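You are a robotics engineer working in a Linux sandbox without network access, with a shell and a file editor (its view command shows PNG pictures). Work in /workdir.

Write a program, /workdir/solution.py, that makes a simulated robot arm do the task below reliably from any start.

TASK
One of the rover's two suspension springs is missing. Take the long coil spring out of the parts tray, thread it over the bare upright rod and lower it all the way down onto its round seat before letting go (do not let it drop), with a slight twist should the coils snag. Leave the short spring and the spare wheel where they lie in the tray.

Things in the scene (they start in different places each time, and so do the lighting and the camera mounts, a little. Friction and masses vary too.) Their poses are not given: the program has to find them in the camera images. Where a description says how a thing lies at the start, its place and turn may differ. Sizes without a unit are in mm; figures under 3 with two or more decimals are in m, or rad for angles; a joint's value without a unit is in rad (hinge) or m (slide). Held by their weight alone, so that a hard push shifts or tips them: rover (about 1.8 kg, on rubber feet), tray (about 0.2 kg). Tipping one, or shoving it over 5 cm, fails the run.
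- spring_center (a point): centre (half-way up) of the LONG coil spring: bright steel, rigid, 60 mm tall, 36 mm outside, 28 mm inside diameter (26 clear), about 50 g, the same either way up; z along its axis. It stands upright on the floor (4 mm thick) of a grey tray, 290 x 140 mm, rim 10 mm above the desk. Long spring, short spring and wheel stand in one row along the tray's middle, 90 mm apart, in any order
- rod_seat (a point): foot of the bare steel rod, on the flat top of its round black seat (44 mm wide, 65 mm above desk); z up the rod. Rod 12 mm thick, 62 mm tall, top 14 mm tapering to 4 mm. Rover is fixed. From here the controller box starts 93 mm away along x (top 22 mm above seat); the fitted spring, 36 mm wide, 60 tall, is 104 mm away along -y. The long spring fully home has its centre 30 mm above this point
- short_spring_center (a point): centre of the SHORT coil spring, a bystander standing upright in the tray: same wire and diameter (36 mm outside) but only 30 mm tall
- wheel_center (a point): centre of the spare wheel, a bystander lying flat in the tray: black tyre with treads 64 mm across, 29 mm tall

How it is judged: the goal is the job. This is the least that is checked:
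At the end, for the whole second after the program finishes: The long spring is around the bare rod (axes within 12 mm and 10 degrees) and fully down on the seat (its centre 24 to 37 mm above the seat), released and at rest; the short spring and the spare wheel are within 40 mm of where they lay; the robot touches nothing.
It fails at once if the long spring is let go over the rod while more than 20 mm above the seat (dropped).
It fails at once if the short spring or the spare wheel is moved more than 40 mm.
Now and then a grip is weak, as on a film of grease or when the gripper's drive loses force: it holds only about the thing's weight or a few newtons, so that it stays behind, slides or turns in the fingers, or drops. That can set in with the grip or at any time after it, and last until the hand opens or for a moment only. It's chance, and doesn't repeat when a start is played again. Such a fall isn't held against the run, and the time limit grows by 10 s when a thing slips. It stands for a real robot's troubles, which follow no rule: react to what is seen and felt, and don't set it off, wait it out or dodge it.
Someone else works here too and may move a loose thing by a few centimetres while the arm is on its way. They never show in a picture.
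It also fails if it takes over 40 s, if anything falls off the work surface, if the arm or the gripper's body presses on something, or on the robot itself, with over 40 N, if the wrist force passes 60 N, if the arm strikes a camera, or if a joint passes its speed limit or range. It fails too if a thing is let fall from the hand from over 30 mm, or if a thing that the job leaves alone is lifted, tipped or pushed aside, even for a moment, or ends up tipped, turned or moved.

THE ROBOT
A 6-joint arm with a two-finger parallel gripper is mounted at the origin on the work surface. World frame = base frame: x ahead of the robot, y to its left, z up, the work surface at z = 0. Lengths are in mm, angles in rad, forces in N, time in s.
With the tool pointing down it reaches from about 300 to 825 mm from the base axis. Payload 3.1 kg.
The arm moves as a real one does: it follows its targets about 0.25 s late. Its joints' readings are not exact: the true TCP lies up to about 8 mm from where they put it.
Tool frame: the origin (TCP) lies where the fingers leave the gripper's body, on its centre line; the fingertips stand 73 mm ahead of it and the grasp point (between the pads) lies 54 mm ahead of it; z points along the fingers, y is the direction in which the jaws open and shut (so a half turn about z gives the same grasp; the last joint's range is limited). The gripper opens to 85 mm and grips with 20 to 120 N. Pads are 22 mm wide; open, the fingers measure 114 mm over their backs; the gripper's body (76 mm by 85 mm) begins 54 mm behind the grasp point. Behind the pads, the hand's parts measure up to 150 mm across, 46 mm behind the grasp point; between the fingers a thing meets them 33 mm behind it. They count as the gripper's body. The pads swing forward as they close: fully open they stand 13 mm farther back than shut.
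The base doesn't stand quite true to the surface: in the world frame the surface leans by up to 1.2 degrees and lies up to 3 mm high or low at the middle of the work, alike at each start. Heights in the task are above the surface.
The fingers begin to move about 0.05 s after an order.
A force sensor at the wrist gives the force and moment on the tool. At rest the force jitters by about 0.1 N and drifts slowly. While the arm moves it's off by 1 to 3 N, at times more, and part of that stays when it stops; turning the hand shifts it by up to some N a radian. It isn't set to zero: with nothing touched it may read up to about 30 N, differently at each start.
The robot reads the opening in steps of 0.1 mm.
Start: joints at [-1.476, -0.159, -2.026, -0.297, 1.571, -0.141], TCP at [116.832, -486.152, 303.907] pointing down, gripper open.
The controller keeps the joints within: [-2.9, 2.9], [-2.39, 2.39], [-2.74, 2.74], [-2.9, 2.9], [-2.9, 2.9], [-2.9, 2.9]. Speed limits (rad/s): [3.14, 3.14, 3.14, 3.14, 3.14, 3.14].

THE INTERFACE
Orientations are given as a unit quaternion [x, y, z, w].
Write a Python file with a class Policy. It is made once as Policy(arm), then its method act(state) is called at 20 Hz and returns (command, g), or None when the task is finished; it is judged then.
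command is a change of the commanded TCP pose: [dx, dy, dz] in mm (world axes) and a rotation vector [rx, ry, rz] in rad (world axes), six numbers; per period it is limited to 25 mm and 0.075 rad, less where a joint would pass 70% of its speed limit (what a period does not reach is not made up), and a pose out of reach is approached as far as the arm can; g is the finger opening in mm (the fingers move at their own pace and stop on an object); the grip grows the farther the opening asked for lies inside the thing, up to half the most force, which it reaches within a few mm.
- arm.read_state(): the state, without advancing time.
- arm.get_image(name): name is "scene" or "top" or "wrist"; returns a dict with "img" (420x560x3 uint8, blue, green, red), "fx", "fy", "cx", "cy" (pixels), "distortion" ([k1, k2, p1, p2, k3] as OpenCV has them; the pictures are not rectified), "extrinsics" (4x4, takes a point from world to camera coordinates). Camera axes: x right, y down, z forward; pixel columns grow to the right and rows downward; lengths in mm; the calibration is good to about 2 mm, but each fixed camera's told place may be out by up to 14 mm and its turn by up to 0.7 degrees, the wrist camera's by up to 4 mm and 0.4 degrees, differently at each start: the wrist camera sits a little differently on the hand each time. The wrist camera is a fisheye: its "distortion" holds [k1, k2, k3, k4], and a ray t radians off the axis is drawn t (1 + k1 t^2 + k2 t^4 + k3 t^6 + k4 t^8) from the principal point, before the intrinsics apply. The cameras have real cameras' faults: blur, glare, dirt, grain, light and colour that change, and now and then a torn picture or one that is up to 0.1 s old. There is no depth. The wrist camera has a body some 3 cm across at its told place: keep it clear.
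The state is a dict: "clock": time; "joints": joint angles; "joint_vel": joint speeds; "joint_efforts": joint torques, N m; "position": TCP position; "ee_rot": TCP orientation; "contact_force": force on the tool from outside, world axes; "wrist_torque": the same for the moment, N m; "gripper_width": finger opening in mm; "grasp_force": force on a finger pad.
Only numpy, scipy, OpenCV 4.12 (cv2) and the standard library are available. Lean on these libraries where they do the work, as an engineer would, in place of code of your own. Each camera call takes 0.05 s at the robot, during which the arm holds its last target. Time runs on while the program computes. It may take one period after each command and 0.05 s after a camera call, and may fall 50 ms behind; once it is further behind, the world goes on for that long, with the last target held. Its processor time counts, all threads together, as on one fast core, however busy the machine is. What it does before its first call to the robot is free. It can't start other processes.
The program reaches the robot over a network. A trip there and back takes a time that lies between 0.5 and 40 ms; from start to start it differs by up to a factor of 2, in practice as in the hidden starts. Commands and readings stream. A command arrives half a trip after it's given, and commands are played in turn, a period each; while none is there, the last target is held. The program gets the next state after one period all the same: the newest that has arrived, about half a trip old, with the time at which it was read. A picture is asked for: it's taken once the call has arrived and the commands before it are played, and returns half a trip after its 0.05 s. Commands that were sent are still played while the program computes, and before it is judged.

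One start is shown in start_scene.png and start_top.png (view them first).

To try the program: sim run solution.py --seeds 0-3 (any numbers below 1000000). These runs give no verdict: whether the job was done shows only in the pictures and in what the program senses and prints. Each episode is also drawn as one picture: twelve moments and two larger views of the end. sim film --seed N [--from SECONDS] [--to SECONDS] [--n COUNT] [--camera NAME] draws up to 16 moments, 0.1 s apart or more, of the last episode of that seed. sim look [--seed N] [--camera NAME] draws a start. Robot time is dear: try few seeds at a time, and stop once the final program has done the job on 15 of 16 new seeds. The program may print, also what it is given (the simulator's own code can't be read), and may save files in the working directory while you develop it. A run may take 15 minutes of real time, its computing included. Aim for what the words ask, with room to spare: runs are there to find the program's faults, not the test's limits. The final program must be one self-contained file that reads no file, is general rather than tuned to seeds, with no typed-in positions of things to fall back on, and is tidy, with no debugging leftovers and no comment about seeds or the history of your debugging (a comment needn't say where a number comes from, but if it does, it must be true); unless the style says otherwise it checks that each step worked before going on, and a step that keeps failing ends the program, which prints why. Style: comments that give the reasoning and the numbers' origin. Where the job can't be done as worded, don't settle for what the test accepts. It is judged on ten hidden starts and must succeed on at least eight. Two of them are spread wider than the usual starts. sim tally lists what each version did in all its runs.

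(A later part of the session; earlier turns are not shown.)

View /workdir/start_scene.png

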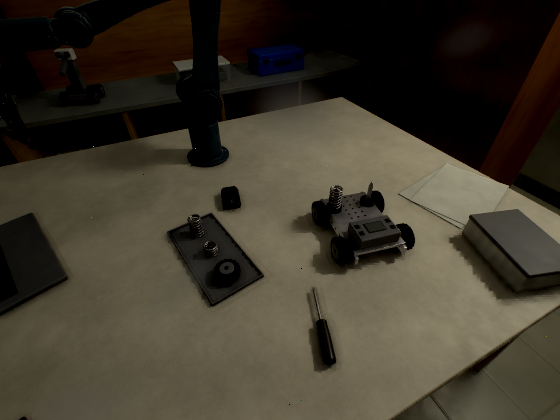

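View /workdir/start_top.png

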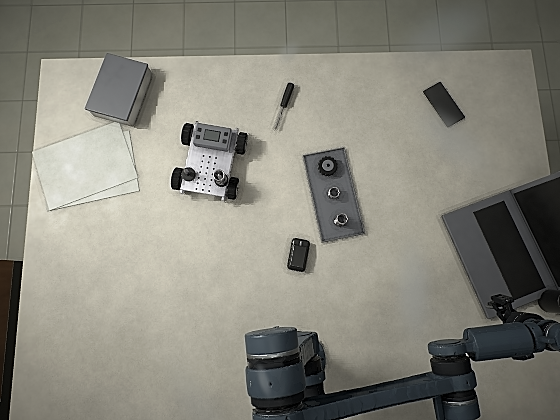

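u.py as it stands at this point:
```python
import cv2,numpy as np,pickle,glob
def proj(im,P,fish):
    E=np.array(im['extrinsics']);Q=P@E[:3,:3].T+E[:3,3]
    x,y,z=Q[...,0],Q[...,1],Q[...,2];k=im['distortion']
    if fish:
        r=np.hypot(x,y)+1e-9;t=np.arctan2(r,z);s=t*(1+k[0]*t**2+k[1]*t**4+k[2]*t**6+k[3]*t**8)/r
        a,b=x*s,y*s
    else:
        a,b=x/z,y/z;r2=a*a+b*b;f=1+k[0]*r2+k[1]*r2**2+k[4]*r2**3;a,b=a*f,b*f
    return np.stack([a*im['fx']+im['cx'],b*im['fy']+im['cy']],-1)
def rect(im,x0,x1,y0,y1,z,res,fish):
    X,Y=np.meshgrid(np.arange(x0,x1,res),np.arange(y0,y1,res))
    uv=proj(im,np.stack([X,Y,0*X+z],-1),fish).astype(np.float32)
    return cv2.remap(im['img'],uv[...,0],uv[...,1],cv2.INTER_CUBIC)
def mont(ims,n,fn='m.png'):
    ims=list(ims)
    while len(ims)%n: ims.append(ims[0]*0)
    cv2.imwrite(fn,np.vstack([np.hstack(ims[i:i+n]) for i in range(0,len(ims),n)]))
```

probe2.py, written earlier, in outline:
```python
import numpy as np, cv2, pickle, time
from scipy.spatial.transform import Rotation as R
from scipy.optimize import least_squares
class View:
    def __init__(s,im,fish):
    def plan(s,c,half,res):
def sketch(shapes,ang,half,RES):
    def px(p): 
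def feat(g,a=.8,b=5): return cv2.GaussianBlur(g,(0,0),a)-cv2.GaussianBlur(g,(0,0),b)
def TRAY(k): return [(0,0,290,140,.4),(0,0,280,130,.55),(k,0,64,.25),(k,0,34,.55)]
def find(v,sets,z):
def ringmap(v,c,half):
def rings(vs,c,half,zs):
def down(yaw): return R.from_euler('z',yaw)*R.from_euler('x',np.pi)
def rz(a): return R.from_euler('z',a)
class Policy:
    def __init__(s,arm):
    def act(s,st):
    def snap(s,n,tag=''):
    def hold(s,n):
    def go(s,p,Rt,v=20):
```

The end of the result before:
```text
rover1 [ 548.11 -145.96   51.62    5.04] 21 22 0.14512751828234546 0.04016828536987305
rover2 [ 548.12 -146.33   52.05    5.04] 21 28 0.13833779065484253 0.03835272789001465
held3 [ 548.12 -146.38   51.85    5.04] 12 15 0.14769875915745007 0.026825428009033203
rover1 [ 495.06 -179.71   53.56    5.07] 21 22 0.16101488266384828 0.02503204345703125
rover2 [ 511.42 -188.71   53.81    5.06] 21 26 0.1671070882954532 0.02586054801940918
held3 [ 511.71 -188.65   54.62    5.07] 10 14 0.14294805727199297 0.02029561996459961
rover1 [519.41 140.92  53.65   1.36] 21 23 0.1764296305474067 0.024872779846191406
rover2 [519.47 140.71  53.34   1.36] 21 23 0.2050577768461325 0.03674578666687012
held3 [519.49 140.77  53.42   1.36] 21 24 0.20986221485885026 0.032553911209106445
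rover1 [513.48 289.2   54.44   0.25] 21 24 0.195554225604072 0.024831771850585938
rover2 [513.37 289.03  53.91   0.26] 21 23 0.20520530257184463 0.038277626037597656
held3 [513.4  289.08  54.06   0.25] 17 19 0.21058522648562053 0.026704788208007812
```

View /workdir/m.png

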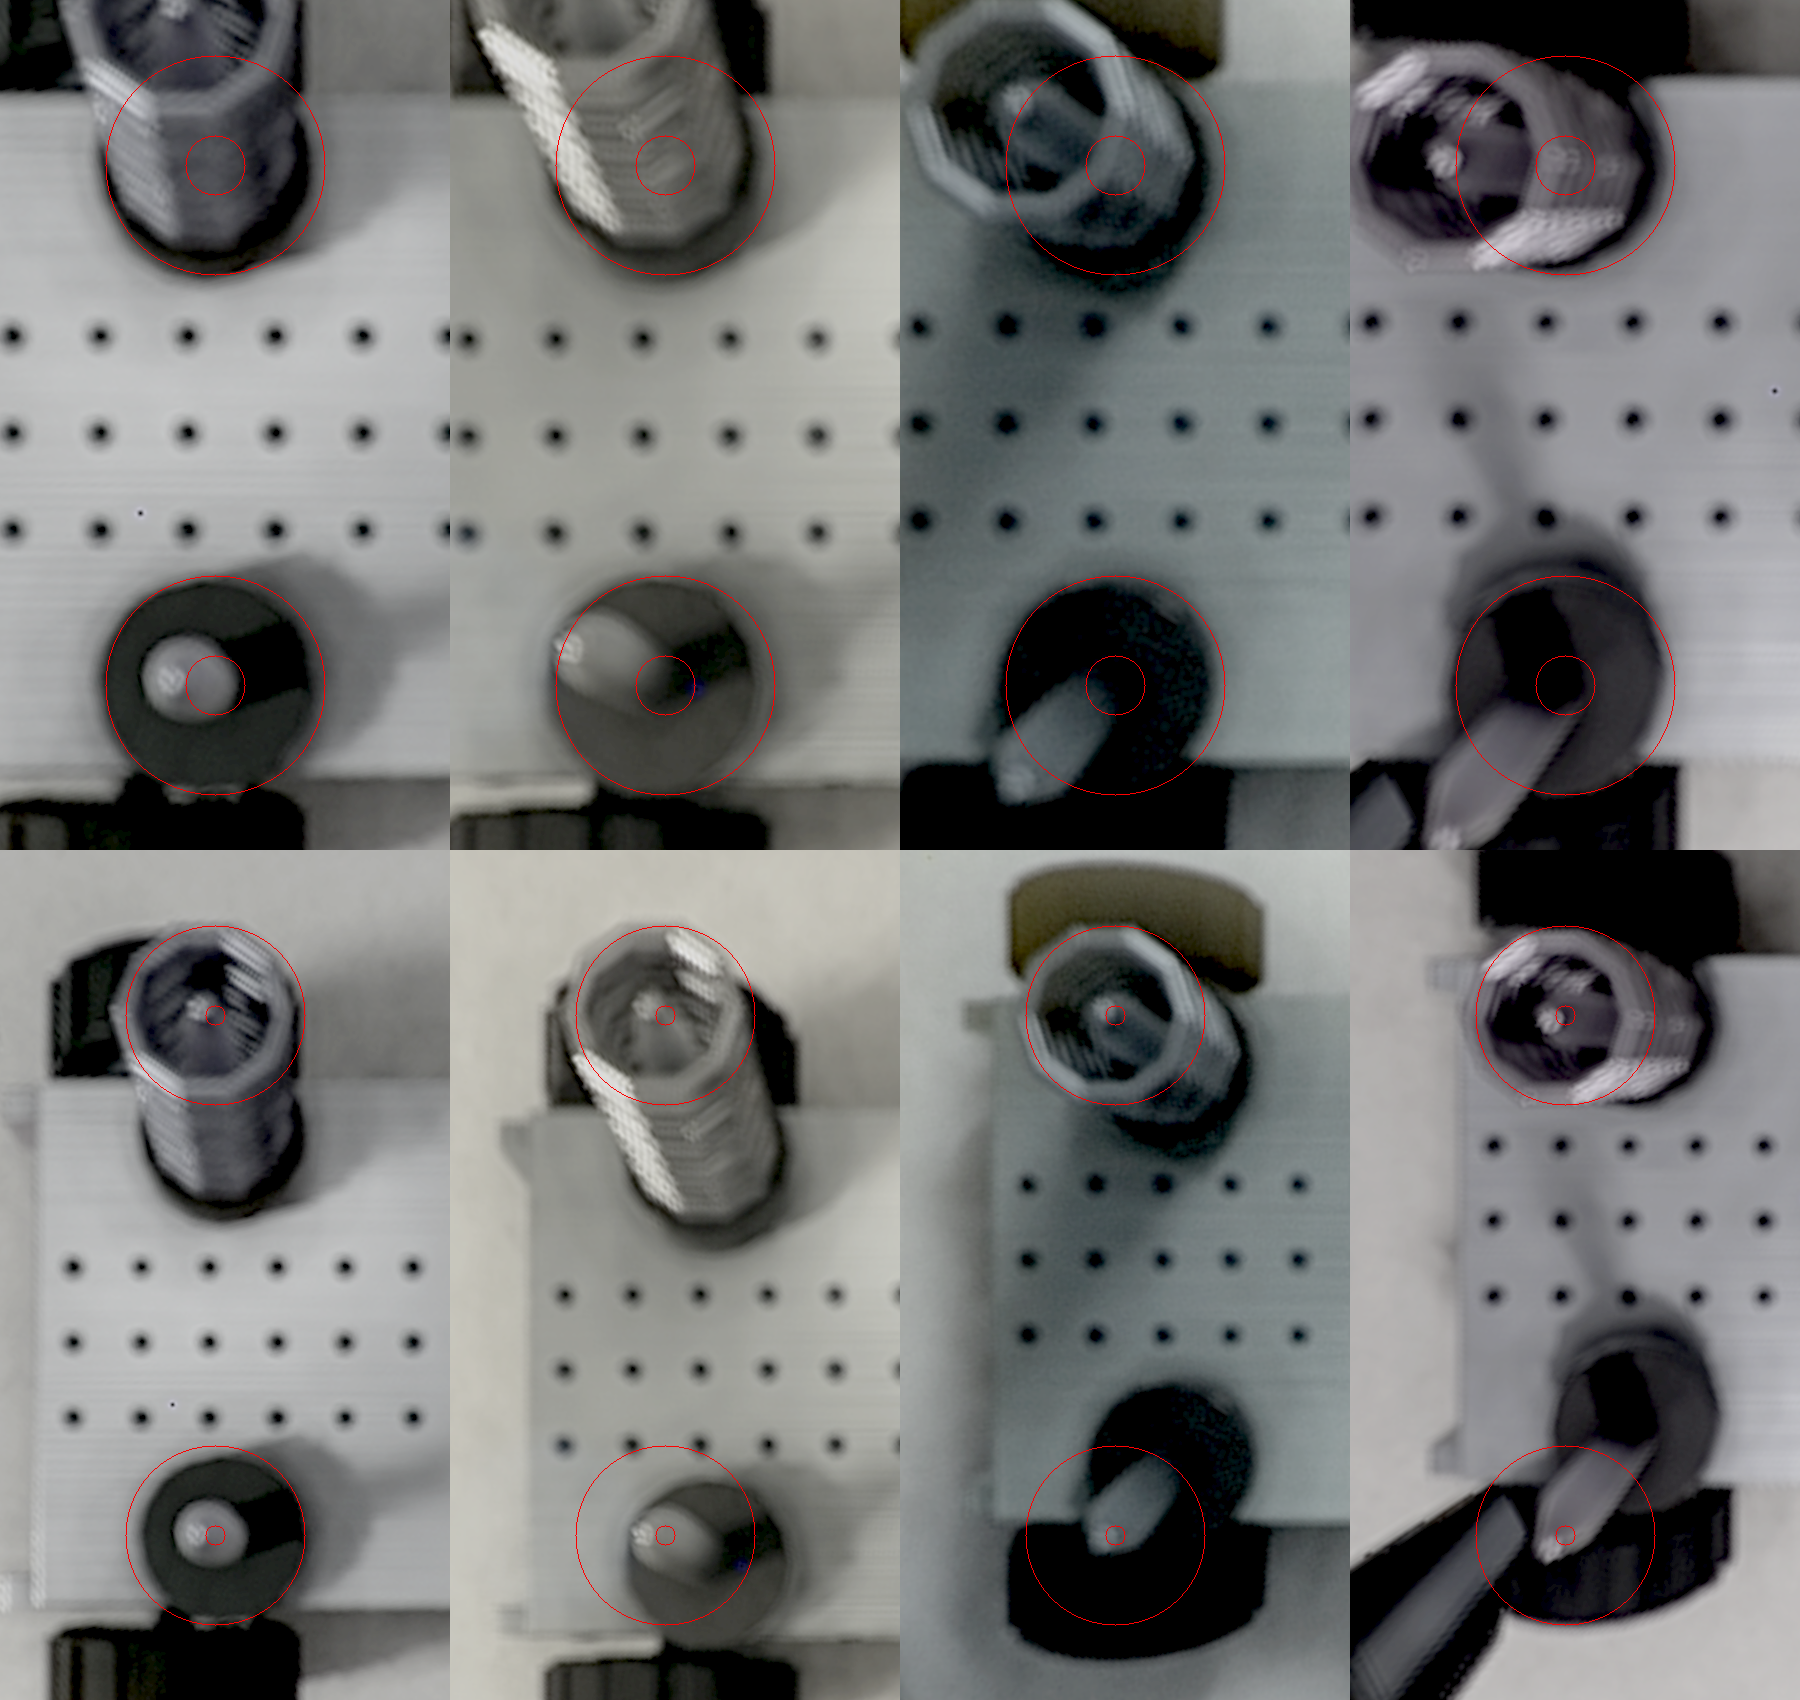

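```bash
cd /workdir; cat > held.py <<'E'
from u import *
from probe2 import *
def pix(v,E,P):
    Q=P.reshape(-1,3)@E[:3,:3].T+E[:3,3]
    return cv2.fisheye.distortPoints((Q[:,:2]/Q[:,2:])[None],v.K,v.D).reshape(*P.shape[:-1],2).astype(np.float32)
def fit(v,E,prior):
    L=cv2.GaussianBlur(np.log(v.g+15),(0,0),1)
    eye=np.linalg.inv(E)[:3,3];a0=np.arctan2(eye[1],eye[0])
    off=np.mgrid[-6:6.1:1,-6:6.1:1,-9:31:1.5].reshape(3,-1).T;C=prior+off;sc=[]
    for dz,a,span in((28,a0,1.4),(-28,np.pi,.9)):
        t=a+np.linspace(-span,span,15);o=np.c_[np.cos(t),np.sin(t),0*t]
        f=lambda r: cv2.remap(L,pix(v,E,C[:,None]+[0,0,dz]+r*o),None,cv2.INTER_LINEAR)
        sc.append(np.tanh((f(19.)-f(16.))/.5).mean(1))
    s=sc[0]+sc[1]-.002*off[:,0]**2-.003*np.abs(off[:,2]);k=s.argmax();return C[k],sc[0][k],sc[1][k]
if __name__=='__main__':
    D=[pickle.load(open(f,'rb'))[0] for f in sorted(glob.glob('data/p2_*'))];out=[]
    for d in D:
        for r in d:
            if r[1].startswith('held') and r[0]=='wrist':
                T=np.eye(4);T[:3,:3]=R.from_quat(r[3]['ee_rot']).as_matrix();T[:3,3]=r[3]['position']
                v=View(r[2],1);E=v.E@T;t=time.time();c,a,b=fit(v,E,np.array([0,0,70.]));print(r[1],c,round(a,2),round(b,2),time.time()-t,np.linalg.inv(E)[:3,3])
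                I=cv2.resize((255*(r[2]['img']/255.)**.5).astype(np.uint8),None,fx=2,fy=2)
                t=np.linspace(0,6.28,40)
                for dz in(-28,28):
                    for p in pix(v,E,c+np.c_[17.5*np.cos(t),17.5*np.sin(t),0*t+dz]): cv2.circle(I,(int(p[0]*2+.5),int(p[1]*2+.5)),1,(0,0,255),-1)
                out.append(I[390:750,490:850])
    mont(out,4)
E
python3 held.py
```

View /workdir/m.png

```text
held0 [-3.  4. 94.] 0.26 0.73 0.033449411392211914 [ 80.69 -22.15 -70.99]
held1 [ 2. -3. 76.] 0.47 0.22 0.02010035514831543 [ 80.69 -22.15 -70.98]
held2 [ 1.   2.  74.5] 0.41 0.8 0.018256187438964844 [ 80.69 -22.14 -70.95]
held3 [ 2.  1. 73.] 0.77 0.59 0.01875162124633789 [ 80.7  -22.17 -70.99]
held0 [-1. -2. 79.] 0.32 0.5 0.018884897232055664 [ 80.68 -22.15 -70.99]
held1 [-1. -2. 79.] 0.37 0.4 0.018030405044555664 [ 80.67 -22.16 -70.97]
held2 [-1.   3.  74.5] 0.5 0.75 0.017460107803344727 [ 80.69 -22.14 -70.95]
held3 [ 0.   3.  71.5] 0.52 0.46 0.017668962478637695 [ 80.69 -22.17 -70.99]
held0 [ 1.  -3.  83.5] 0.36 0.63 0.01751089096069336 [ 80.69 -22.14 -70.99]
held1 [-1. -3. 88.] 0.17 0.49 0.013221502304077148 [ 80.69 -22.14 -70.98]
held2 [-1.  -2.  74.5] 0.2 0.82 0.013837575912475586 [ 80.69 -22.15 -70.95]
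held3 [ 5.  -6.  98.5] 0.42 0.46 0.013046026229858398 [ 80.7  -22.13 -70.99]
held0 [ 4.  2. 70.] 0.57 0.75 0.013064146041870117 [ 80.7  -22.15 -70.99]
held1 [-2.  2. 76.] 0.45 0.8 0.013043880462646484 [ 80.69 -22.15 -70.97]
held2 [ 1.  1. 73.] 0.58 0.82 0.01403045654296875 [ 80.69 -22.15 -70.95]
held3 [-2.  2. 76.] 0.6 0.85 0.013381481170654297 [ 80.7  -22.14 -70.99]
```

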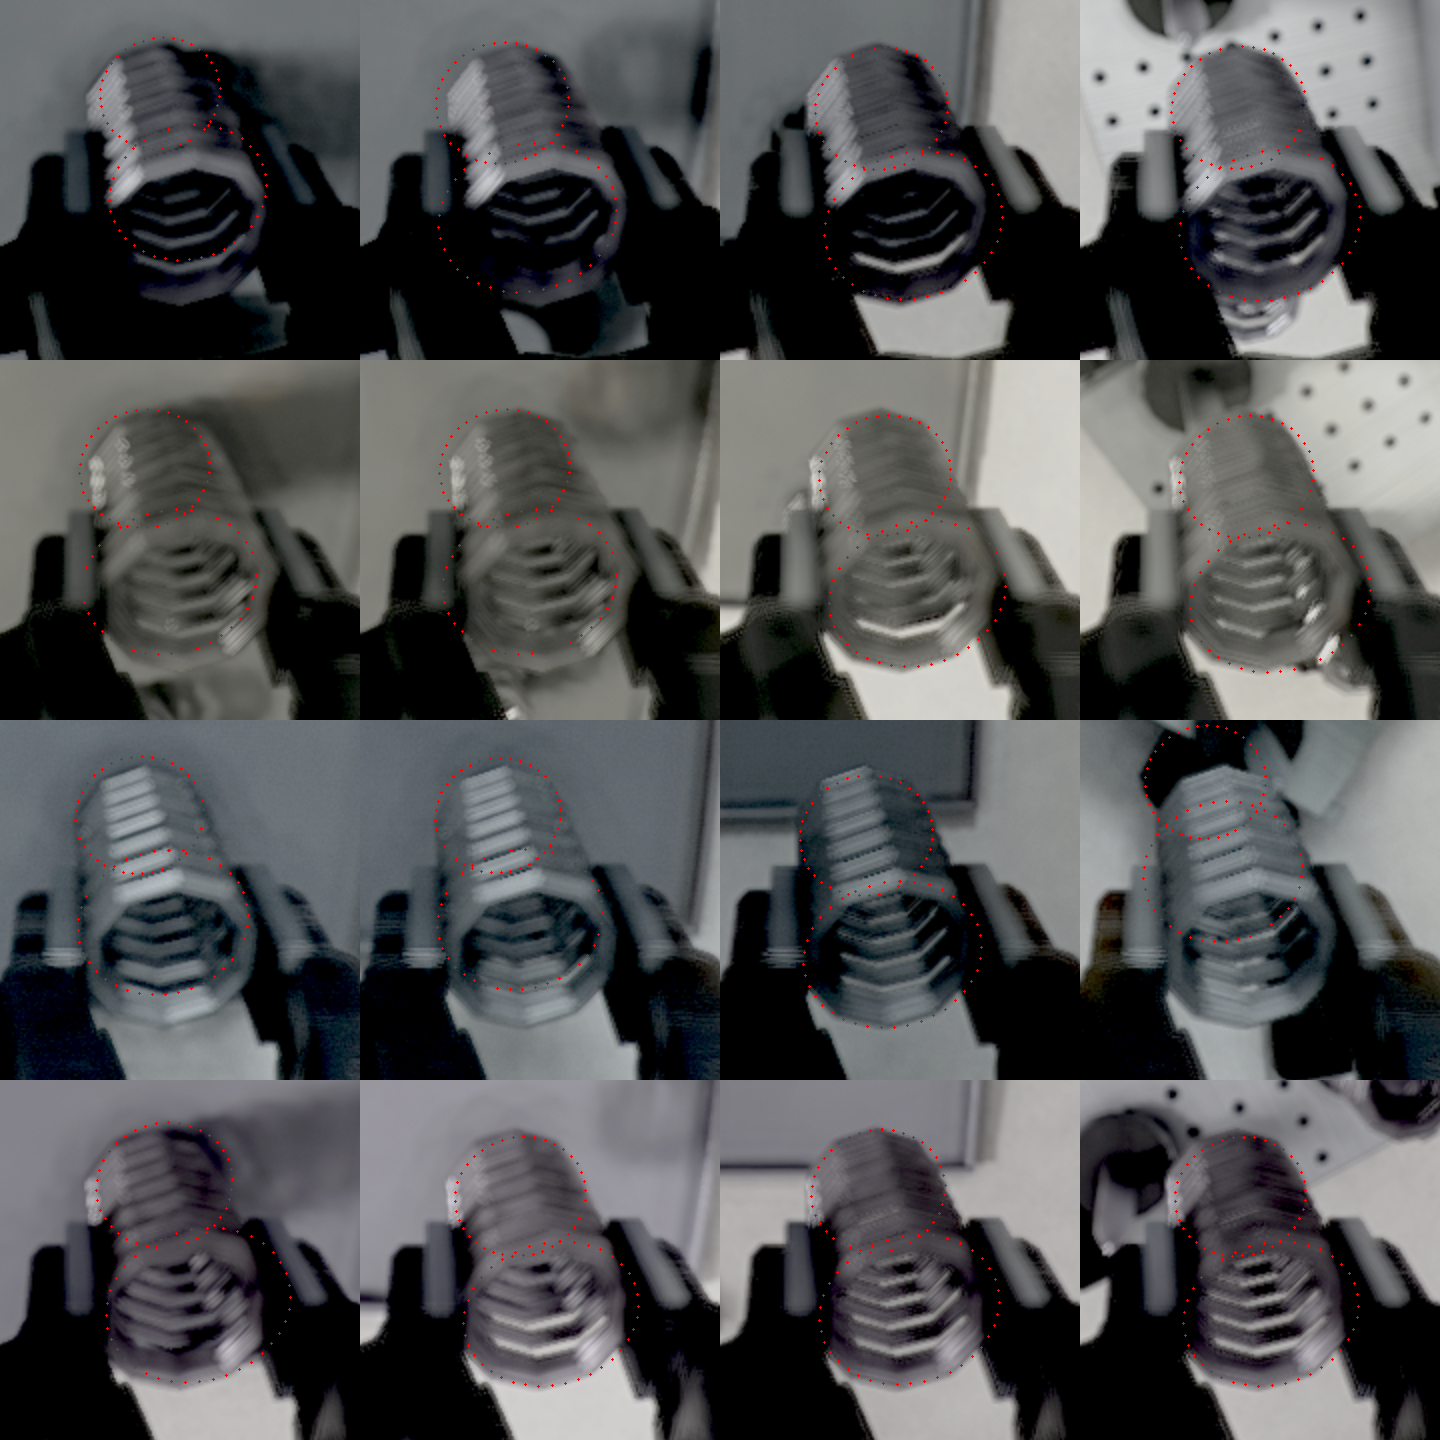

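```bash
cd /workdir; cat > held2.py <<'E'
from held import *
def slide(v,E,y):
    L=cv2.GaussianBlur(np.log(v.g+10),(0,0),1)
    zs=np.arange(22,76,1.);t=-.27+np.linspace(-1.3,1.3,25);o=np.c_[np.cos(t),np.sin(t),0*t];C=np.c_[0*zs,0*zs+y,zs]
    f=lambda r: cv2.remap(L,pix(v,E,C[:,None]+r*o),None,cv2.INTER_LINEAR)
    s=np.tanh(((f(15.)+f(16.5))/2-(f(11.5)+f(10)+f(8.5))/3)/.6).mean(1);k=s.argmax();return zs[k],s[k],s[np.abs(zs-zs[k])>6].max()
def side(v,E,w):
    L=cv2.GaussianBlur(np.log(v.g+10),(0,0),.7)
    ys=np.arange(-8,8.1,.25);z=np.linspace(40,55,12);out=[]
    for sg in(-1,1):
        f=lambda d: cv2.remap(L,pix(v,E,np.stack(np.broadcast_arrays(-11.,ys[:,None]+sg*(w/2+d),z),-1)),None,cv2.INTER_LINEAR)
        s=(f(-.8)-f(.8)).mean(1);out+=[ys[s.argmax()],s.max()]
    return np.array(out)
D=[pickle.load(open(f,'rb'))[0] for f in sorted(glob.glob('data/p2_*'))];out=[]
for d in D:
    for r in d:
        if r[0]!='wrist': continue
        T=np.eye(4);T[:3,:3]=R.from_quat(r[3]['ee_rot']).as_matrix();T[:3,3]=r[3]['position'];v=View(r[2],1);E=v.E@T
        if r[1].startswith('held'): print(r[1],np.array([slide(v,E,y) for y in(-2,0,2)]).ravel())
        else: print(r[1],side(v,E,r[3]['gripper_width']))
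        if r[1]=='tray1':
            I=cv2.resize((255*(r[2]['img']/255.)**.5).astype(np.uint8),None,fx=3,fy=3)
            for p in pix(v,E,np.array([(x,y,z) for x in(-11,11) for y in(-42.5,42.5) for z in(25,30,40,45,50,55,60.)])): cv2.circle(I,(int(p[0]*3+1),int(p[1]*3+1)),2,(0,0,255),-1)
            out.append(I[750:1150,550:1500])
mont(out,2)
print('start pictures')
for f in sorted(glob.glob('data/top_*')):
    d=pickle.load(open(f,'rb'));q=side(View(d['wrist'],1),E,85.);print(q,(q[0]+q[2])/2)
E
python3 held2.py
```

View /workdir/m.png

```text
rover1 [-0.5   2.29  1.    1.81]
rover2 [-0.5   2.43  1.    1.91]
tray1 [-0.5   2.33  0.5   1.5 ]
tray2 [-0.5   2.31  1.    1.81]
near [0.25 1.37 1.   2.02]
pre [-0.25  1.71  0.5   1.5 ]
held0 [49.    0.76  0.13 51.    0.85  0.54 51.    0.82  0.3 ]
held1 [49.    0.74  0.23 51.    0.83  0.57 51.    0.8   0.37]
held2 [49.    0.77  0.19 51.    0.85  0.58 51.    0.81  0.4 ]
held3 [48.    0.75  0.21 50.    0.81  0.35 51.    0.75  0.36]
rover1 [ 0.5   2.1  -1.5   1.02]
rover2 [ 0.5   2.07 -1.5   1.  ]
tray1 [ 0.5   2.22 -1.75  1.05]
tray2 [ 0.5   2.22 -1.5   1.06]
near [ 0.75  1.82 -1.5   1.18]
pre [ 0.5   1.75 -1.5   0.65]
held0 [45.    0.33  0.06 47.    0.52  0.07 49.    0.55  0.24]
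held1 [44.    0.21  0.01 47.    0.39  0.03 49.    0.44  0.23]
held2 [46.    0.25 -0.03 48.    0.31 -0.05 49.    0.34  0.13]
held3 [47.    0.34 -0.08 49.    0.42  0.06 49.    0.39  0.03]
rover1 [-2.75  1.86 -3.5   1.74]
rover2 [-2.75  1.63 -3.5   1.78]
tray1 [-2.5   1.99 -3.75  1.58]
tray2 [-2.5   1.99 -4.5   1.  ]
near [-2.5   1.97 -3.5   1.79]
pre [-2.5   1.57 -3.5   1.55]
held0 [49.    0.86  0.31 51.    0.62  0.27 49.    0.35  0.07]
held1 [49.    0.88  0.2  50.    0.61  0.09 49.    0.31 -0.04]
held2 [50.    0.61 -0.05 50.    0.49 -0.15 49.    0.29  0.01]
held3 [47.    0.59  0.27 50.    0.42  0.08 48.    0.34  0.07]
rover1 [-0.5   2.33  0.75  1.18]
rover2 [-0.5   2.31  0.75  1.2 ]
tray1 [2.75 0.84 0.75 1.29]
tray2 [-0.25  2.24  0.75  1.24]
near [-0.25  2.14  0.5   1.34]
pre [-0.25  1.48  0.75  1.07]
held0 [75.   -0.12 -0.18 48.    0.   -0.14 28.    0.04  0.02]
held1 [75.   -0.14 -0.15 49.    0.01 -0.22 49.    0.03 -0.13]
held2 [75.   -0.14 -0.28 29.   -0.23 -0.23 50.   -0.11 -0.11]
held3 [75.    0.04 -0.19 28.   -0.17 -0.35 28.   -0.08 -0.08]
start pictures
[0.75 2.29 0.75 1.41] 0.75
[-2.5   1.97 -3.5   1.52] -3.0
[ 0.25  2.23 -1.25  0.93] -0.5
[-0.5  2.2  0.5  1.4] 0.0
[-0.75  2.47  1.25  1.1 ] 0.25
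[0.   1.94 3.   1.51] 1.5
[0.75 1.57 1.75 0.98] 1.25
[-1.5   2.12 -1.    1.57] -1.25
[-1.75  2.25 -2.5   0.29] -2.125
[1.   2.2  1.75 0.88] 1.375
[-2.5   2.4  -3.5   1.65] -3.0
[ 1.    2.35 -0.5   1.23] 0.25
[-1.    2.09  1.    1.32] 0.0
[1.5  2.3  2.5  1.58] 2.0
[0.75 2.28 0.25 1.3 ] 0.5
[-4.5   2.38 -2.5   1.4 ] -3.5
[-1.    2.33 -1.5   1.  ] -1.25
[-1.75  2.13  0.75  1.63] -0.5
[ 0.5   1.89 -0.5   0.47] 0.0
[-2.25  2.06 -3.    1.37] -2.625
[0.   2.02 0.25 1.41] 0.125
[-0.5   2.05  0.75  1.32] 0.125
[ 0.75  1.29 -0.25  1.66] 0.25
[-0.5   2.56  0.5   1.68] 0.0
```

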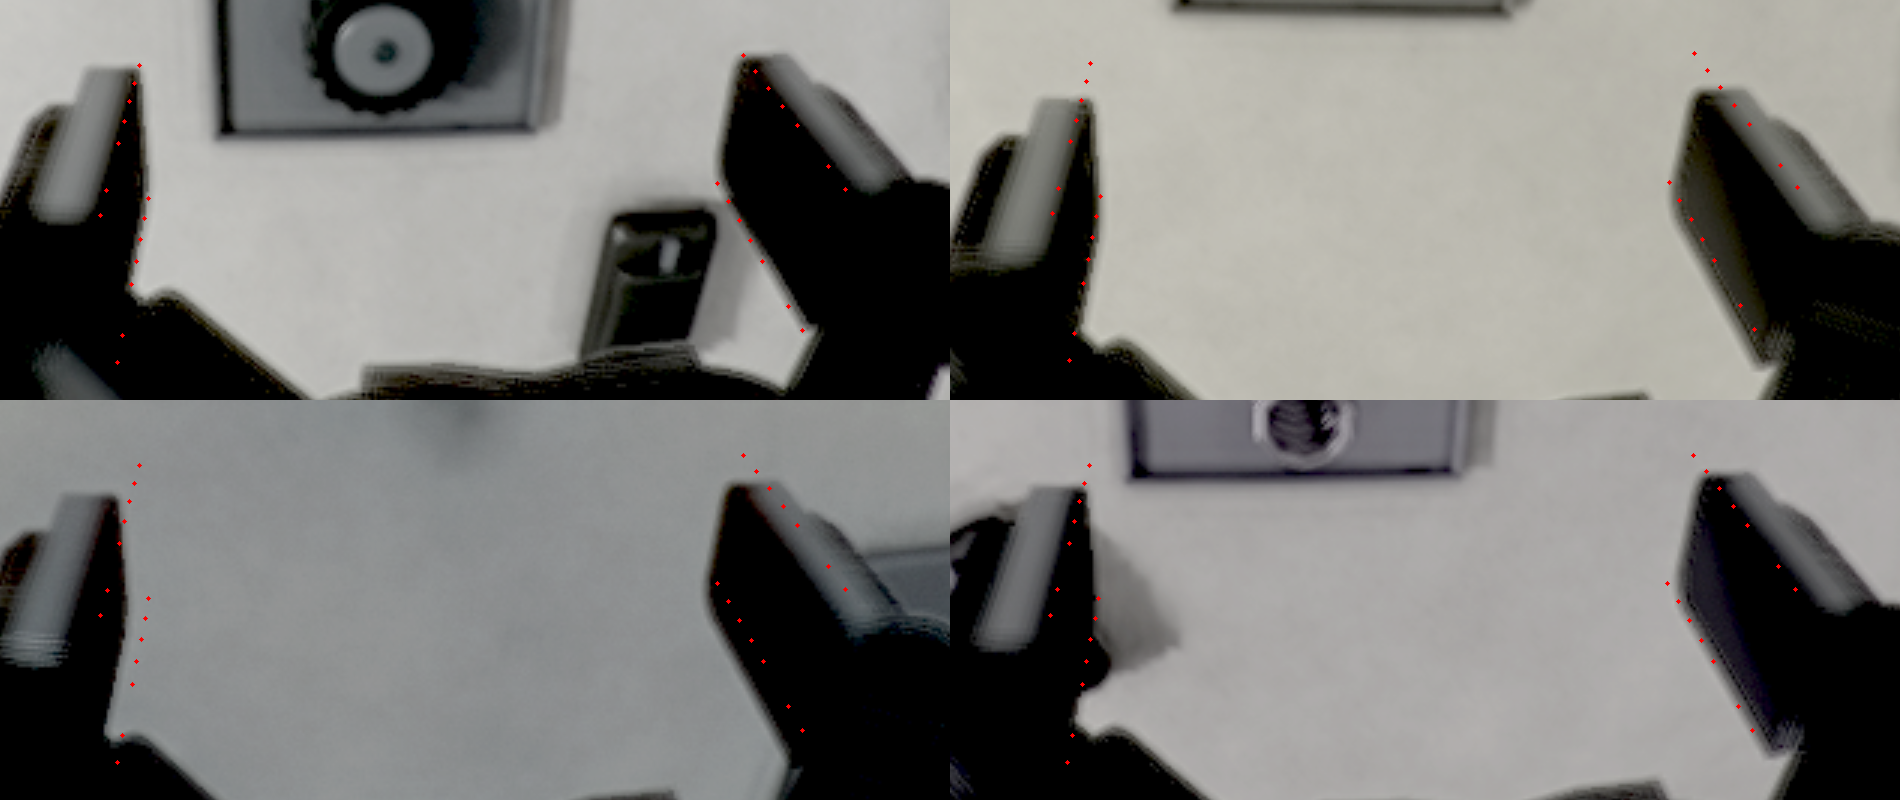

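```bash
cd /workdir; cat > solution.py <<'E'
"""Fit the long coil spring over the rover's bare rod.

The top camera gives the rough places of tray and rover. The wrist camera then measures the
spring (by its top coil) and the rod (by the hole grid in the rover's deck). Both are seen by the
same camera shortly before they are used, so most of the camera's and the arm's errors cancel.
The seat is found by touch, and only then does the hand open.

Lengths are in mm, angles in rad, forces in N. "Given" marks a figure from the task's text,
"measured" one taken from pictures or readings of this cell.
"""
import cv2
import numpy as np
from scipy.optimize import least_squares
from scipy.spatial import cKDTree
from scipy.spatial.transform import Rotation

PERIOD = 0.05
UP = np.array([0.0, 0.0, 1.0])

# The spring (given): 60 tall, 4 mm wire on a 16 mm radius, standing on the tray's 4 mm floor.
SPRING_LENGTH = 60.0
COIL_RADIUS = 16.0
COIL_HEIGHT = 58.0              # middle of the top coil's wire above the spring's foot
TRAY_FLOOR = 4.0

# The rover, about the middle of its deck's 7 x 3 hole grid, x towards the controller box.
# Measured, except the rod's length and its y (half the given 104 between the two rods).
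HOLES = np.array([(18.0 * i, 20.0 * j, 0.0) for i in range(-3, 4) for j in (-1, 0, 1)])
DECK_HEIGHT = 57.0
SEAT = np.array([-14.5, 52.0, 7.0])
ROD_LENGTH = 62.0

# Plan sketches for the top camera: (x, y, length, width, shade) is a box and (x, y, diameter,
# shade) a disc; the desk's shade is 1. Measured, except the tray's and the wheel's given sizes.
ROVER_SKETCH = ([(x, y, 68, 28, 0.2) for x in (-75, 75) for y in (-89, 89)]
                + [(0, 0, 220, 140, 1.0), (73, 0, 72, 112, 0.65),
                   (-56, 52, 44, 0.35), (-56, -52, 44, 0.45)])
GRID_IN_SKETCH = np.array([-42.0, 0.0, 0.0])
TRAY_SKETCHES = [[(0, 0, 290, 140, 0.4), (0, 0, 280, 130, 0.55), (x, 0, 64, 0.25), (x, 0, 34, 0.55)]
                 for x in (0, 90)]      # the wheel in the middle, or at an end

# The hand. The pads reach from 35 to 73 ahead of the TCP and the palm lies at 21 (given), so
# with the top coil at 34 the whole pad bears on the spring and the rod's tip clears the palm.
GRIP_DEPTH = 34.0
OPEN = 85.0
SHUT = 27.0                     # the spring reads 33 (measured), so this grips it fully
HELD_WIDTHS = (30.0, 39.0)      # narrower: the fingers are empty; wider: they hold it askew
CARRY_Z = 250.0                 # the held spring's foot passes about 30 above the rod's tip

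TOUCH = 6.0                     # twice the 3 N by which the moving wrist sensor is off (given)
MIN_COIL_SCORE = 0.45


class Failure(Exception):
    """A step kept failing; the text says which."""


class Slipped(Exception):
    """The spring has left the fingers."""


def about_z(angle):
    return Rotation.from_euler("z", angle)


def pointing_down(yaw):
    """The hand upright, its camera on the side that `yaw` points to."""
    return about_z(yaw) * Rotation.from_euler("x", np.pi)


def band_pass(image, fine, coarse):
    return cv2.GaussianBlur(image, (0, 0), fine) - cv2.GaussianBlur(image, (0, 0), coarse)


class View:
    """A calibrated picture. It holds log brightness, so contrast is the same in any light."""

    def __init__(self, shot, fisheye):
        grey = cv2.cvtColor(shot["img"], cv2.COLOR_BGR2GRAY).astype(np.float32)
        self.image = np.log(grey + 15)      # the offset keeps grain in the blacks small
        self.matrix = np.array([[shot["fx"], 0, shot["cx"]], [0, shot["fy"], shot["cy"]], [0, 0, 1]])
        self.distortion = np.array(shot["distortion"], float)
        self.extrinsics = np.array(shot["extrinsics"], float)
        self.eye = np.linalg.inv(self.extrinsics)[:3, 3]
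        self.make_map = cv2.fisheye.initUndistortRectifyMap if fisheye else cv2.initUndistortRectifyMap

    def plan(self, centre, half_size, step, axes=Rotation.identity()):
        """Redraw the picture to scale on the plane through `centre` spanned by the x and y of
        `axes`. Returns it with the matrix that takes (column, row, 1) to the world."""
        half = np.round(np.broadcast_to(half_size, 2) / step).astype(int)
        span = axes.as_matrix()[:, :2] * step
        to_world = np.c_[span, centre - span @ half]
        to_camera = self.extrinsics[:3] @ np.vstack([to_world, [0, 0, 1]])
        maps = self.make_map(self.matrix, self.distortion, np.linalg.inv(to_camera), np.eye(3),
                             tuple(int(n) for n in 2 * half + 1), cv2.CV_32FC1)
        return cv2.remap(self.image, *maps, cv2.INTER_LINEAR, borderMode=cv2.BORDER_REPLICATE), to_world


def correlate(image, to_world, template):
    """Normalised correlation, with the matrix that takes its pixels to the template's middle."""
    shifted = to_world.copy()
    shifted[:, 2] = to_world @ [template.shape[1] // 2, template.shape[0] // 2, 1]
    return cv2.matchTemplate(image, template, cv2.TM_CCOEFF_NORMED), shifted


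def peak(scores, to_world):
    _, score, _, pixel = cv2.minMaxLoc(scores)
    return score, to_world @ [*pixel, 1]


def draw_sketch(shapes, yaw, half, step):
    """A sketch turned by `yaw`, drawn at 1 mm and averaged down to `step` mm a pixel."""
    size = 2 * half + step
    canvas = np.ones((size, size), np.float32)
    turn = about_z(yaw).as_matrix()[:2, :2]
    for x, y, *extent, shade in shapes:
        middle = turn @ [x, y] + (size - 1) / 2
        if len(extent) == 2:
            corners = cv2.boxPoints((tuple(middle), tuple(extent), np.degrees(yaw)))
            cv2.fillConvexPoly(canvas, np.round(corners).astype(np.int32), shade)
        else:
            cv2.circle(canvas, tuple(int(round(c)) for c in middle), extent[0] // 2, shade, -1)
    return np.log(cv2.resize(canvas, (size // step,) * 2, interpolation=cv2.INTER_AREA) + 0.1)


def find_sketch(view, sketches, height):
    """Best (score, place, yaw, sketch's index) anywhere on the desk within the arm's reach."""
    step = 4                            # about one pixel of the top camera
    image, to_world = view.plan(np.array([550.0, 0.0, height]), (450, 680), step)
    image = band_pass(image, 0.8, 5)
    found = []
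    for index, shapes in enumerate(sketches):
        for yaw in np.radians(np.arange(0, 360, 5)):
            template = band_pass(draw_sketch(shapes, yaw, 172, step), 0.8, 5)
            found.append((*peak(*correlate(image, to_world, template)), yaw, index))
    return max(found, key=lambda f: f[0])


def find_coil(views, centre, half_size, heights):
    """Best (score, middle) of a top coil: a bright ring that lies at the same place in all views.

    The views agree only at the ring's true height, which tells the long spring from the short."""
    radius = np.hypot(*np.mgrid[-22:23, -22:23])
    ring = band_pass(np.exp(-0.5 * ((radius - COIL_RADIUS) / 1.8) ** 2).astype(np.float32), 0.5, 3)
    found = []
    for z in heights:
        total = 0
        for view in views:
            image, to_world = view.plan(np.r_[centre[:2], z], np.add(half_size, 22), 1.0)
            scores, to_world = correlate(band_pass(image, 0.7, 3), to_world, ring)
            total = total + scores
        found.append(peak(total / len(views), to_world))
    return max(found, key=lambda f: f[0])


def find_holes(view, centre):
    """Places of small dark dots on the level plane through `centre`."""
    image, to_world = view.plan(centre, 125, 0.5)
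    dot = -np.exp(-0.5 * (np.hypot(*np.mgrid[-9:10, -9:10]) / 3) ** 2).astype(np.float32)
    scores, to_world = correlate(image, to_world, dot)
    darkness = -band_pass(image, 1.5, 6)[9:-9, 9:-9]    # rules out grain of the right shape
    rows, columns = np.nonzero((scores == cv2.dilate(scores, np.ones((9, 9))))
                               & (scores > 0.7) & (darkness > 0.05))
    return np.c_[columns, rows, np.ones(len(rows))] @ to_world.T


def fit_rover(view, centre, yaw):
    """Fit the hole grid near a guess. Returns (holes matched, grid's middle, yaw)."""
    dots = find_holes(view, centre)[:, :2]
    if len(dots) < 6:
        return 0, centre, yaw
    tree = cKDTree(dots)

    # Try each dot as each hole of the middle row. With an end of the grid hidden, poses a pitch
    # apart match equally; the slight pull towards the guess then decides.
    trials = []
    for angle in yaw + np.radians(np.arange(-24, 25, 2)):
        holes = about_z(angle).apply(HOLES)[:, :2]
        middles = (dots[:, None] - holes[1::3]).reshape(-1, 2)
        misses = np.minimum(tree.query(middles[:, None] + holes)[0] / 4, 1)
        costs = (misses ** 2).sum(1) + 0.01 * np.linalg.norm(middles - centre[:2], axis=1)
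        trials.append((costs.min(), np.r_[middles[costs.argmin()], centre[2], angle]))
    pose = min(trials, key=lambda t: t[0])[1]

    def seen_at(p):
        """Where the holes appear on the dots' plane; their scale there gives the deck's height."""
        rays = p[:3] + about_z(p[3]).apply(HOLES) - view.eye
        return (view.eye + rays * (centre[2] - view.eye[2]) / rays[:, 2:])[:, :2]

    for tolerance in (4.0, 1.5):
        misses, nearest = tree.query(seen_at(pose))
        matched = misses < tolerance
        if matched.sum() < 6:
            return 0, centre, yaw
        pose = least_squares(lambda p: (seen_at(p)[matched] - dots[nearest[matched]]).ravel(),
                             pose, loss="soft_l1", f_scale=0.5).x
    return int(matched.sum()), pose[:3], pose[3]


def jaw_middle(view, position, rotation):
    """Tool y at which the wrist camera sees the middle between the open pads.

    The jaws centre the spring, so this part of the camera's mounting error would not cancel.
    The pads' far edges (tool x = -11: they are 22 wide) stand dark against the desk."""
    plane = rotation * Rotation.from_euler("y", -np.pi / 2)     # its x is tool z, its y tool y
    step, half = 0.25, 52
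    image, _ = view.plan(position + rotation.apply([-11, 0, 47]), (7, half), step, plane)
    slope = np.gradient(cv2.GaussianBlur(image, (0, 0), 2).mean(1))
    y = np.arange(len(slope)) * step - half
    return np.mean([y[np.argmax(-side * slope * (np.abs(y - side * OPEN / 2) < 7))] for side in (-1, 1)])


class Policy:
    """The job is one generator, which yields a command each period."""

    def __init__(self, arm):
        self.arm = arm
        self.state = None
        self.position = self.rotation = None    # the commanded pose
        self.opening = OPEN
        self.holding = False
        self.jaw_y = 0.0
        self.upright = None                     # the hand's working orientation
        self.grid = self.rover_yaw = None
        self.steps = self.job()

    def act(self, state):
        self.state = state
        try:
            return next(self.steps, None)
        except Failure as reason:
            print(f"Stopped at {self.state['clock']:.1f} s: {reason}")
            return None

    # Sensing and motion

    def look(self, camera="wrist"):
        view = View(self.arm.get_image(camera), fisheye=camera == "wrist")
        self.state = self.arm.read_state()
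        return view

    def measured_pose(self):
        return np.array(self.state["position"], float), Rotation.from_quat(self.state["ee_rot"])

    def step(self, move=np.zeros(3), turn=np.zeros(3)):
        self.position = self.position + move
        self.rotation = Rotation.from_rotvec(turn) * self.rotation
        yield np.r_[move, turn], self.opening
        if self.holding and self.state["gripper_width"] < HELD_WIDTHS[0]:
            raise Slipped

    def settle(self):
        """Wait out the arm's 0.25 s lag and then for it to stand still."""
        for count in range(30):
            yield from self.step()
            if count >= 5 and np.abs(self.state["joint_vel"]).max() < 0.006:
                break

    def travel(self, target, rotation, speed=450.0):
        """Command an eased move that arcs round the base, so it never cuts into the near zone."""
        def polar(p):
            return np.array([np.hypot(p[0], p[1]), np.arctan2(p[1], p[0]), p[2]])

        start, end = polar(self.position), polar(target)
        turn = (rotation * self.rotation.inv()).as_rotvec()
        length = np.linalg.norm((end - start) * [1, max(start[0], end[0]), 1])
        ramp = 6                                # periods to reach full speed
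        count = int(np.ceil(max(length / (speed * PERIOD), np.linalg.norm(turn) / 0.06))) + ramp
        shares = np.minimum(np.minimum(np.arange(1, count + 1), np.arange(count, 0, -1)), ramp)
        shares = shares / shares.sum()
        for share, done in zip(shares, np.cumsum(shares)):
            radius, azimuth, z = start + (end - start) * done
            point = np.array([radius * np.cos(azimuth), radius * np.sin(azimuth), z])
            yield from self.step(point - self.position, turn * share)

    def go(self, target, rotation, exact=True, speed=450.0):
        """Travel and come to rest. Commands are increments, so what the controller added or left
        out is taken over from the readings, and made up if the place has to be `exact`."""
        for _ in range(3):
            yield from self.travel(target, rotation, speed)
            yield from self.settle()
            position, actual = self.measured_pose()
            if np.linalg.norm(position - target) < 2.0:
                return
            self.position, self.rotation = position, actual
            if not exact and np.linalg.norm(position - target) < 40.0:
                return
        raise Failure(f"the arm does not reach {np.round(target)}")

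    def feel(self, direction, legs):
        """Advance through (distance, speed) legs until something is felt. Returns that force, or
        None if the way was free. On contact the command, which runs ahead, is called back."""
        unloaded = np.array(self.state["contact_force"], float)
        moves = []
        for distance, speed in legs:
            count = int(np.ceil(max(distance, 0) / (speed * PERIOD)))
            moves += [distance / max(count, 1)] * count
        for move in moves + [0.0] * 8:          # the arm goes on for a while after the last one
            yield from self.step(direction * move)
            force = self.state["contact_force"] - unloaded
            if -force @ direction > TOUCH or np.linalg.norm(force) > 2 * TOUCH:
                lead = (self.position - self.state["position"]) @ direction
                yield from self.step(-direction * np.clip(lead, 0, 24))
                return force
        return None

    def set_fingers(self, opening):
        self.holding, self.opening = False, opening
        widths = []
        while len(widths) < 5 or (np.ptp(widths[-3:]) > 0.3 and len(widths) < 40):
            yield from self.step()
            widths.append(self.state["gripper_width"])

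    def tcp_for(self, point, depth, rotation):
        """The TCP that puts `point`, as the wrist camera sees it, `depth` ahead between the jaws."""
        return point - rotation.apply([0.0, self.jaw_y, depth])

    def view_of(self, point, height, back, side=0.0):
        """Look at `point` with the TCP at `height`, drawn `back` so that the fingers and their
        shadow are out of the way (the camera sits 81 ahead and 22 aside of the TCP)."""
        target = np.r_[point[:2], height] + self.upright.apply([-back, side, 0.0])
        yield from self.go(target, self.upright, exact=False)
        return self.look()

    # The job

    def job(self):
        self.position, self.rotation = self.measured_pose()
        springs = self.survey()
        self.jaw_y = float(np.median([jaw_middle(self.look(), *self.measured_pose()) for _ in range(3)]))
        for _ in range(4):
            coil = yield from self.find_standing(springs)
            if coil is None:
                raise Failure("the long spring is not to be seen")
            if not (yield from self.pick(coil)):
                continue
            yield from self.fit()
            if (yield from self.is_fitted()):
                print(f"The spring is on its seat after {self.state['clock']:.1f} s.")
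                return
        raise Failure("the spring is not on its seat")

    def survey(self):
        """Place the rover roughly; returns the point midway between the springs in the tray."""
        for _ in range(4):
            view = self.look("top")
            rover_score, rover, self.rover_yaw, _ = find_sketch(view, [ROVER_SKETCH], 50.0)
            tray_score, tray, row, wheel_at_end = find_sketch(view, TRAY_SKETCHES, 12.0)
            if min(rover_score, tray_score) > 0.45:     # true matches score 0.55 to 0.8 (measured)
                break
        else:
            raise Failure("the top camera does not show both rover and tray")
        self.grid = np.r_[(rover + about_z(self.rover_yaw).apply(GRID_IN_SKETCH))[:2], DECK_HEIGHT]
        # The jaws open across the row, clear of the neighbours; the camera faces away from the base.
        self.upright = pointing_down((row + np.pi / 2) % np.pi - np.pi / 2)
        return tray - about_z(row).apply([45.0 * wheel_at_end, 0, 0])

    def find_standing(self, around):
        """The top coil of the long spring, from two views 90 apart; None if there is none."""
        heights = TRAY_FLOOR + COIL_HEIGHT + np.arange(-12, 13, 4)
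        views = [(yield from self.view_of(around, 310.0, 20.0, 65.0))]
        for side in (-25.0, 65.0):      # the third view is for a spring moved between the first two
            views.append((yield from self.view_of(around, 310.0, 20.0, side)))
            score, coil = find_coil(views[-2:], around, 150, heights)
            if score > MIN_COIL_SCORE:
                return coil
        return None

    def pick(self, coil):
        """Grip the standing spring from above. False if it was not where it had been seen."""
        view = yield from self.view_of(coil, coil[2] + 115.0, 45.0)
        score, near = find_coil([view], coil, 8, [coil[2]])
        if score < MIN_COIL_SCORE or np.linalg.norm(near - coil) > 6:
            return False
        grip = self.tcp_for(near, GRIP_DEPTH, self.upright)
        yield from self.go(grip + 55.0 * UP, self.upright)      # the fingertips still above it
        force = yield from self.feel(-UP, [(55.0, 70.0)])
        if force is None:
            yield from self.set_fingers(SHUT)
            self.holding = HELD_WIDTHS[0] < self.state["gripper_width"] < HELD_WIDTHS[1]
        if not self.holding:
            yield from self.let_go()
        return self.holding

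    def let_go(self):
        yield from self.set_fingers(OPEN)
        yield from self.travel(np.r_[self.position[:2], CARRY_Z], self.rotation)

    def seat(self):
        return self.grid + about_z(self.rover_yaw).apply(SEAT)

    def locate_rover(self):
        """Measure the rover from a view of its whole grid; 20 holes leave no doubt of the pose."""
        for back in (45.0, 70.0, 25.0):
            view = yield from self.view_of(self.grid, CARRY_Z, back)
            count, grid, yaw = fit_rover(view, self.grid, self.rover_yaw)
            if count >= 10:
                self.grid, self.rover_yaw = grid, yaw
            if count >= 19:
                return
        raise Failure("the rover's hole grid is not to be seen")

    def fit(self):
        """Carry the spring to the rod, lower it to the seat and let go."""
        yield from self.travel(np.r_[self.position[:2], CARRY_Z], self.upright, 250.0)
        hang = GRIP_DEPTH + COIL_HEIGHT
        yield from self.locate_rover()
        home = self.tcp_for(self.seat(), hang, self.upright)
        yield from self.go(np.r_[home[:2], CARRY_Z], self.upright)
        fit_rover(self.look(), self.grid, self.rover_yaw)
        force = yield from self.feel(-UP, [(self.position[2] - home[2] - 8, 40.0), (18.0, 12.0)])
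        yield from self.settle()
        print("contact", force, self.state["position"] - home)
        self.look()
        yield from self.let_go()

    def is_fitted(self):
        view = yield from self.view_of(self.seat(), CARRY_Z, 60.0)
        top = self.seat() + COIL_HEIGHT * UP
        score, coil = find_coil([view], top, 12, [top[2]])
        print("fitted", score, coil - top)
        return score > MIN_COIL_SCORE
E
cat > wrap.py <<'E'

# ---------------- development wrapper: recording and tracing
import pickle, time, os
np.set_printoptions(precision=2,suppress=True,linewidth=200)
_P=Policy; _cur=[None]
def _fmt(r):
    if isinstance(r,tuple): return ' '.join(_fmt(x) for x in r)
    return '%.2f'%r if isinstance(r,float) else str(r)
def _trace(name):
    f=globals()[name]
    def g(*a,**k):
        r=f(*a,**k); print('  %.1f'%_cur[0].state['clock'],name,_fmt(r)); return r
    globals()[name]=g
for _n in ('find_sketch','find_coil','fit_rover','find_lying','slide_in_hand'):
    if _n in globals(): _trace(_n)
class _Arm:
    def __init__(s,arm): s.a=arm; s.rec=[]
    def read_state(s): return s.a.read_state()
    def get_image(s,n):
        im=s.a.get_image(n); s.rec.append((n,im,s.a.read_state())); return im
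class Policy(_P):
    def __init__(s,arm):
        super().__init__(_Arm(arm)); s.log=[]; _cur[0]=s; s.name='%.2f'%time.time()
    def feel(s,d,legs):
        p=s.position.copy(); r=yield from super().feel(d,legs)
        print('  %.1f'%s.state['clock'],'feel',r,'went %.1f of %.1f'%((s.state['position']-p)@d,sum(max(l[0],0) for l in legs))); return r
    def act(s,st):
        r=super().act(st); s.log.append((st,r,s.position.copy()))
        if r is None:
            print('rec',s.name,'jaw_y',s.jaw_y); pickle.dump((s.arm.rec,s.log),open(f'data/r_{s.name}.pkl','wb'))
        return r
E
cat solution.py wrap.py > dev.py; sim run dev.py --seeds 5-8
```

```text
seed 5: ran (20.77 s, 0.3 s of it while the program computed)
  peaks (forces smoothed over 0.04 s; joint_speed as a share of its limit): {'wrist_N': 9.16, 'joint_speed': 0.24}
  printed:
      0.1 find_sketch 0.65 [562. 188.  50.] 5.59 0
      0.1 find_sketch 0.72 [ 534. -292.   12.] 2.62 0
      3.8 find_coil 0.74 [ 622. -328.   62.]
      5.3 find_coil 0.72 [ 621. -329.   62.]
      7.7 feel None went 53.6 of 55.0
      11.8 fit_rover 21 [527.47 219.23  51.04] 5.64
      13.3 fit_rover 17 [527.31 219.33  51.49] 5.64
      16.3 feel [-0.93 -0.49  7.07] went 95.5 of 110.0
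    contact [-0.93 -0.49  7.07] [1.63 0.88 4.44]
      19.5 find_coil 0.59 [547.85 271.62 116.04]
    fitted 0.593828558921814 [1. 2. 0.]
    The spring is on its seat after 19.5 s.
    rec 1799215299.92 jaw_y 1.375
seed 6: ran (20.95 s, 0.33 s of it while the program computed)
  peaks (forces smoothed over 0.04 s; joint_speed as a share of its limit): {'wrist_N': 11.91, 'joint_speed': 0.26}
  printed:
      0.1 find_sketch 0.77 [ 474. -160.   50.] 5.93 0
      0.1 find_sketch 0.74 [554. 252.  12.] 0.35 1
      4.8 find_coil 0.71 [550.71 262.61  66.  ]
      6.4 find_coil 0.60 [552.71 262.61  66.  ]
      8.8 feel None went 53.4 of 55.0
      12.5 fit_rover 21 [ 435.27 -132.29   56.  ] 5.92
      13.8 fit_rover 13 [ 434.95 -132.62   56.06] 5.92
      16.7 feel [-1.06  0.14  9.11] went 89.1 of 105.0
    contact [-1.06  0.14  9.11] [1.21 0.44 5.92]
      19.6 find_coil 0.62 [439.43 -77.55 121.  ]
    fitted 0.6199083924293518 [-1.  1.  0.]
    The spring is on its seat after 19.6 s.
    rec 1799215299.87 jaw_y 1.25
seed 7: stopped at 9.22 s: the program stopped with an error, or used up its computing time (9.22 s, 0.33 s of it while the program computed)
  peaks (forces smoothed over 0.04 s; joint_speed as a share of its limit): {'wrist_N': 2.87, 'joint_speed': 0.3}
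  printed:
    Traceback (most recent call last):
      File "/workdir/dev.py", line 450, in act
        r=super().act(st); s.log.append((st,r,s.position.copy()))
      File "/workdir/dev.py", line 230, in act
        return next(self.steps, None)
      File "/workdir/dev.py", line 337, in job
        yield from self.fit()
      File "/workdir/dev.py", line 405, in fit
        yield from self.travel(np.r_[self.position[:2], CARRY_Z], self.upright, 250.0)
      File "/workdir/dev.py", line 274, in travel
        yield from self.step(point - self.position, turn * share)
      File "/workdir/dev.py", line 250, in step
        raise Slipped
    program.Slipped
      0.1 find_sketch 0.71 [394. 336.  50.] 5.50 0
      0.1 find_sketch 0.75 [ 590. -292.   12.] 0.00 0
      4.1 find_coil 0.63 [ 493. -277.   62.]
      5.7 find_coil 0.65 [ 495. -278.   62.]
      8.1 feel None went 53.7 of 55.0
seed 8: ran (32.5 s, 0.53 s of it while the program computed)
  peaks (forces smoothed over 0.04 s; joint_speed as a share of its limit): {'wrist_N': 12.64, 'joint_speed': 0.37}; upsets: ['rover was moved 16 mm at 14.1 s']
  printed:
      0.1 find_sketch 0.74 [ 570. -132.   50.] 0.87 0
      0.1 find_sketch 0.70 [466. 192.  12.] 6.20 1
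      4.7 find_coil 0.63 [456.17 207.92  62.  ]
      6.2 find_coil 0.62 [456.17 206.92  62.  ]
      8.7 feel None went 53.9 of 55.0
      12.1 fit_rover 21 [ 536.47 -149.73   55.37] 0.87
      13.6 fit_rover 21 [ 536.28 -149.88   55.31] 0.87
      14.6 feel [-2.38  1.12  6.24] went 29.9 of 105.6
    contact [-2.38  1.12  6.24] [ 1.07  0.28 65.43]
      17.4 find_coil 0.16 [ 498.37 -139.3   120.37]
    fitted 0.15713104605674744 [ 11. -12.   0.]
      20.5 find_coil 0.46 [542.17 200.92  50.  ]
      22.1 find_coil 0.56 [549.17 201.92  50.  ]
      25.1 find_coil 0.46 [542.17 200.92  50.  ]
      26.7 find_coil 0.55 [549.17 201.92  50.  ]
      29.6 find_coil 0.46 [542.17 200.92  50.  ]
      31.2 find_coil 0.55 [549.17 201.92  50.  ]
    Stopped at 31.2 s: the spring is not on its seat
    rec 1799215299.87 jaw_y -2.125
seed 5 drawn, picture: /workdir/pics/film_33_5.png
seed 6 drawn, picture: /workdir/pics/film_33_6.png
seed 7 drawn, picture: /workdir/pics/film_33_7.png
seed 8 drawn, picture: /workdir/pics/film_33_8.png
4 run
```

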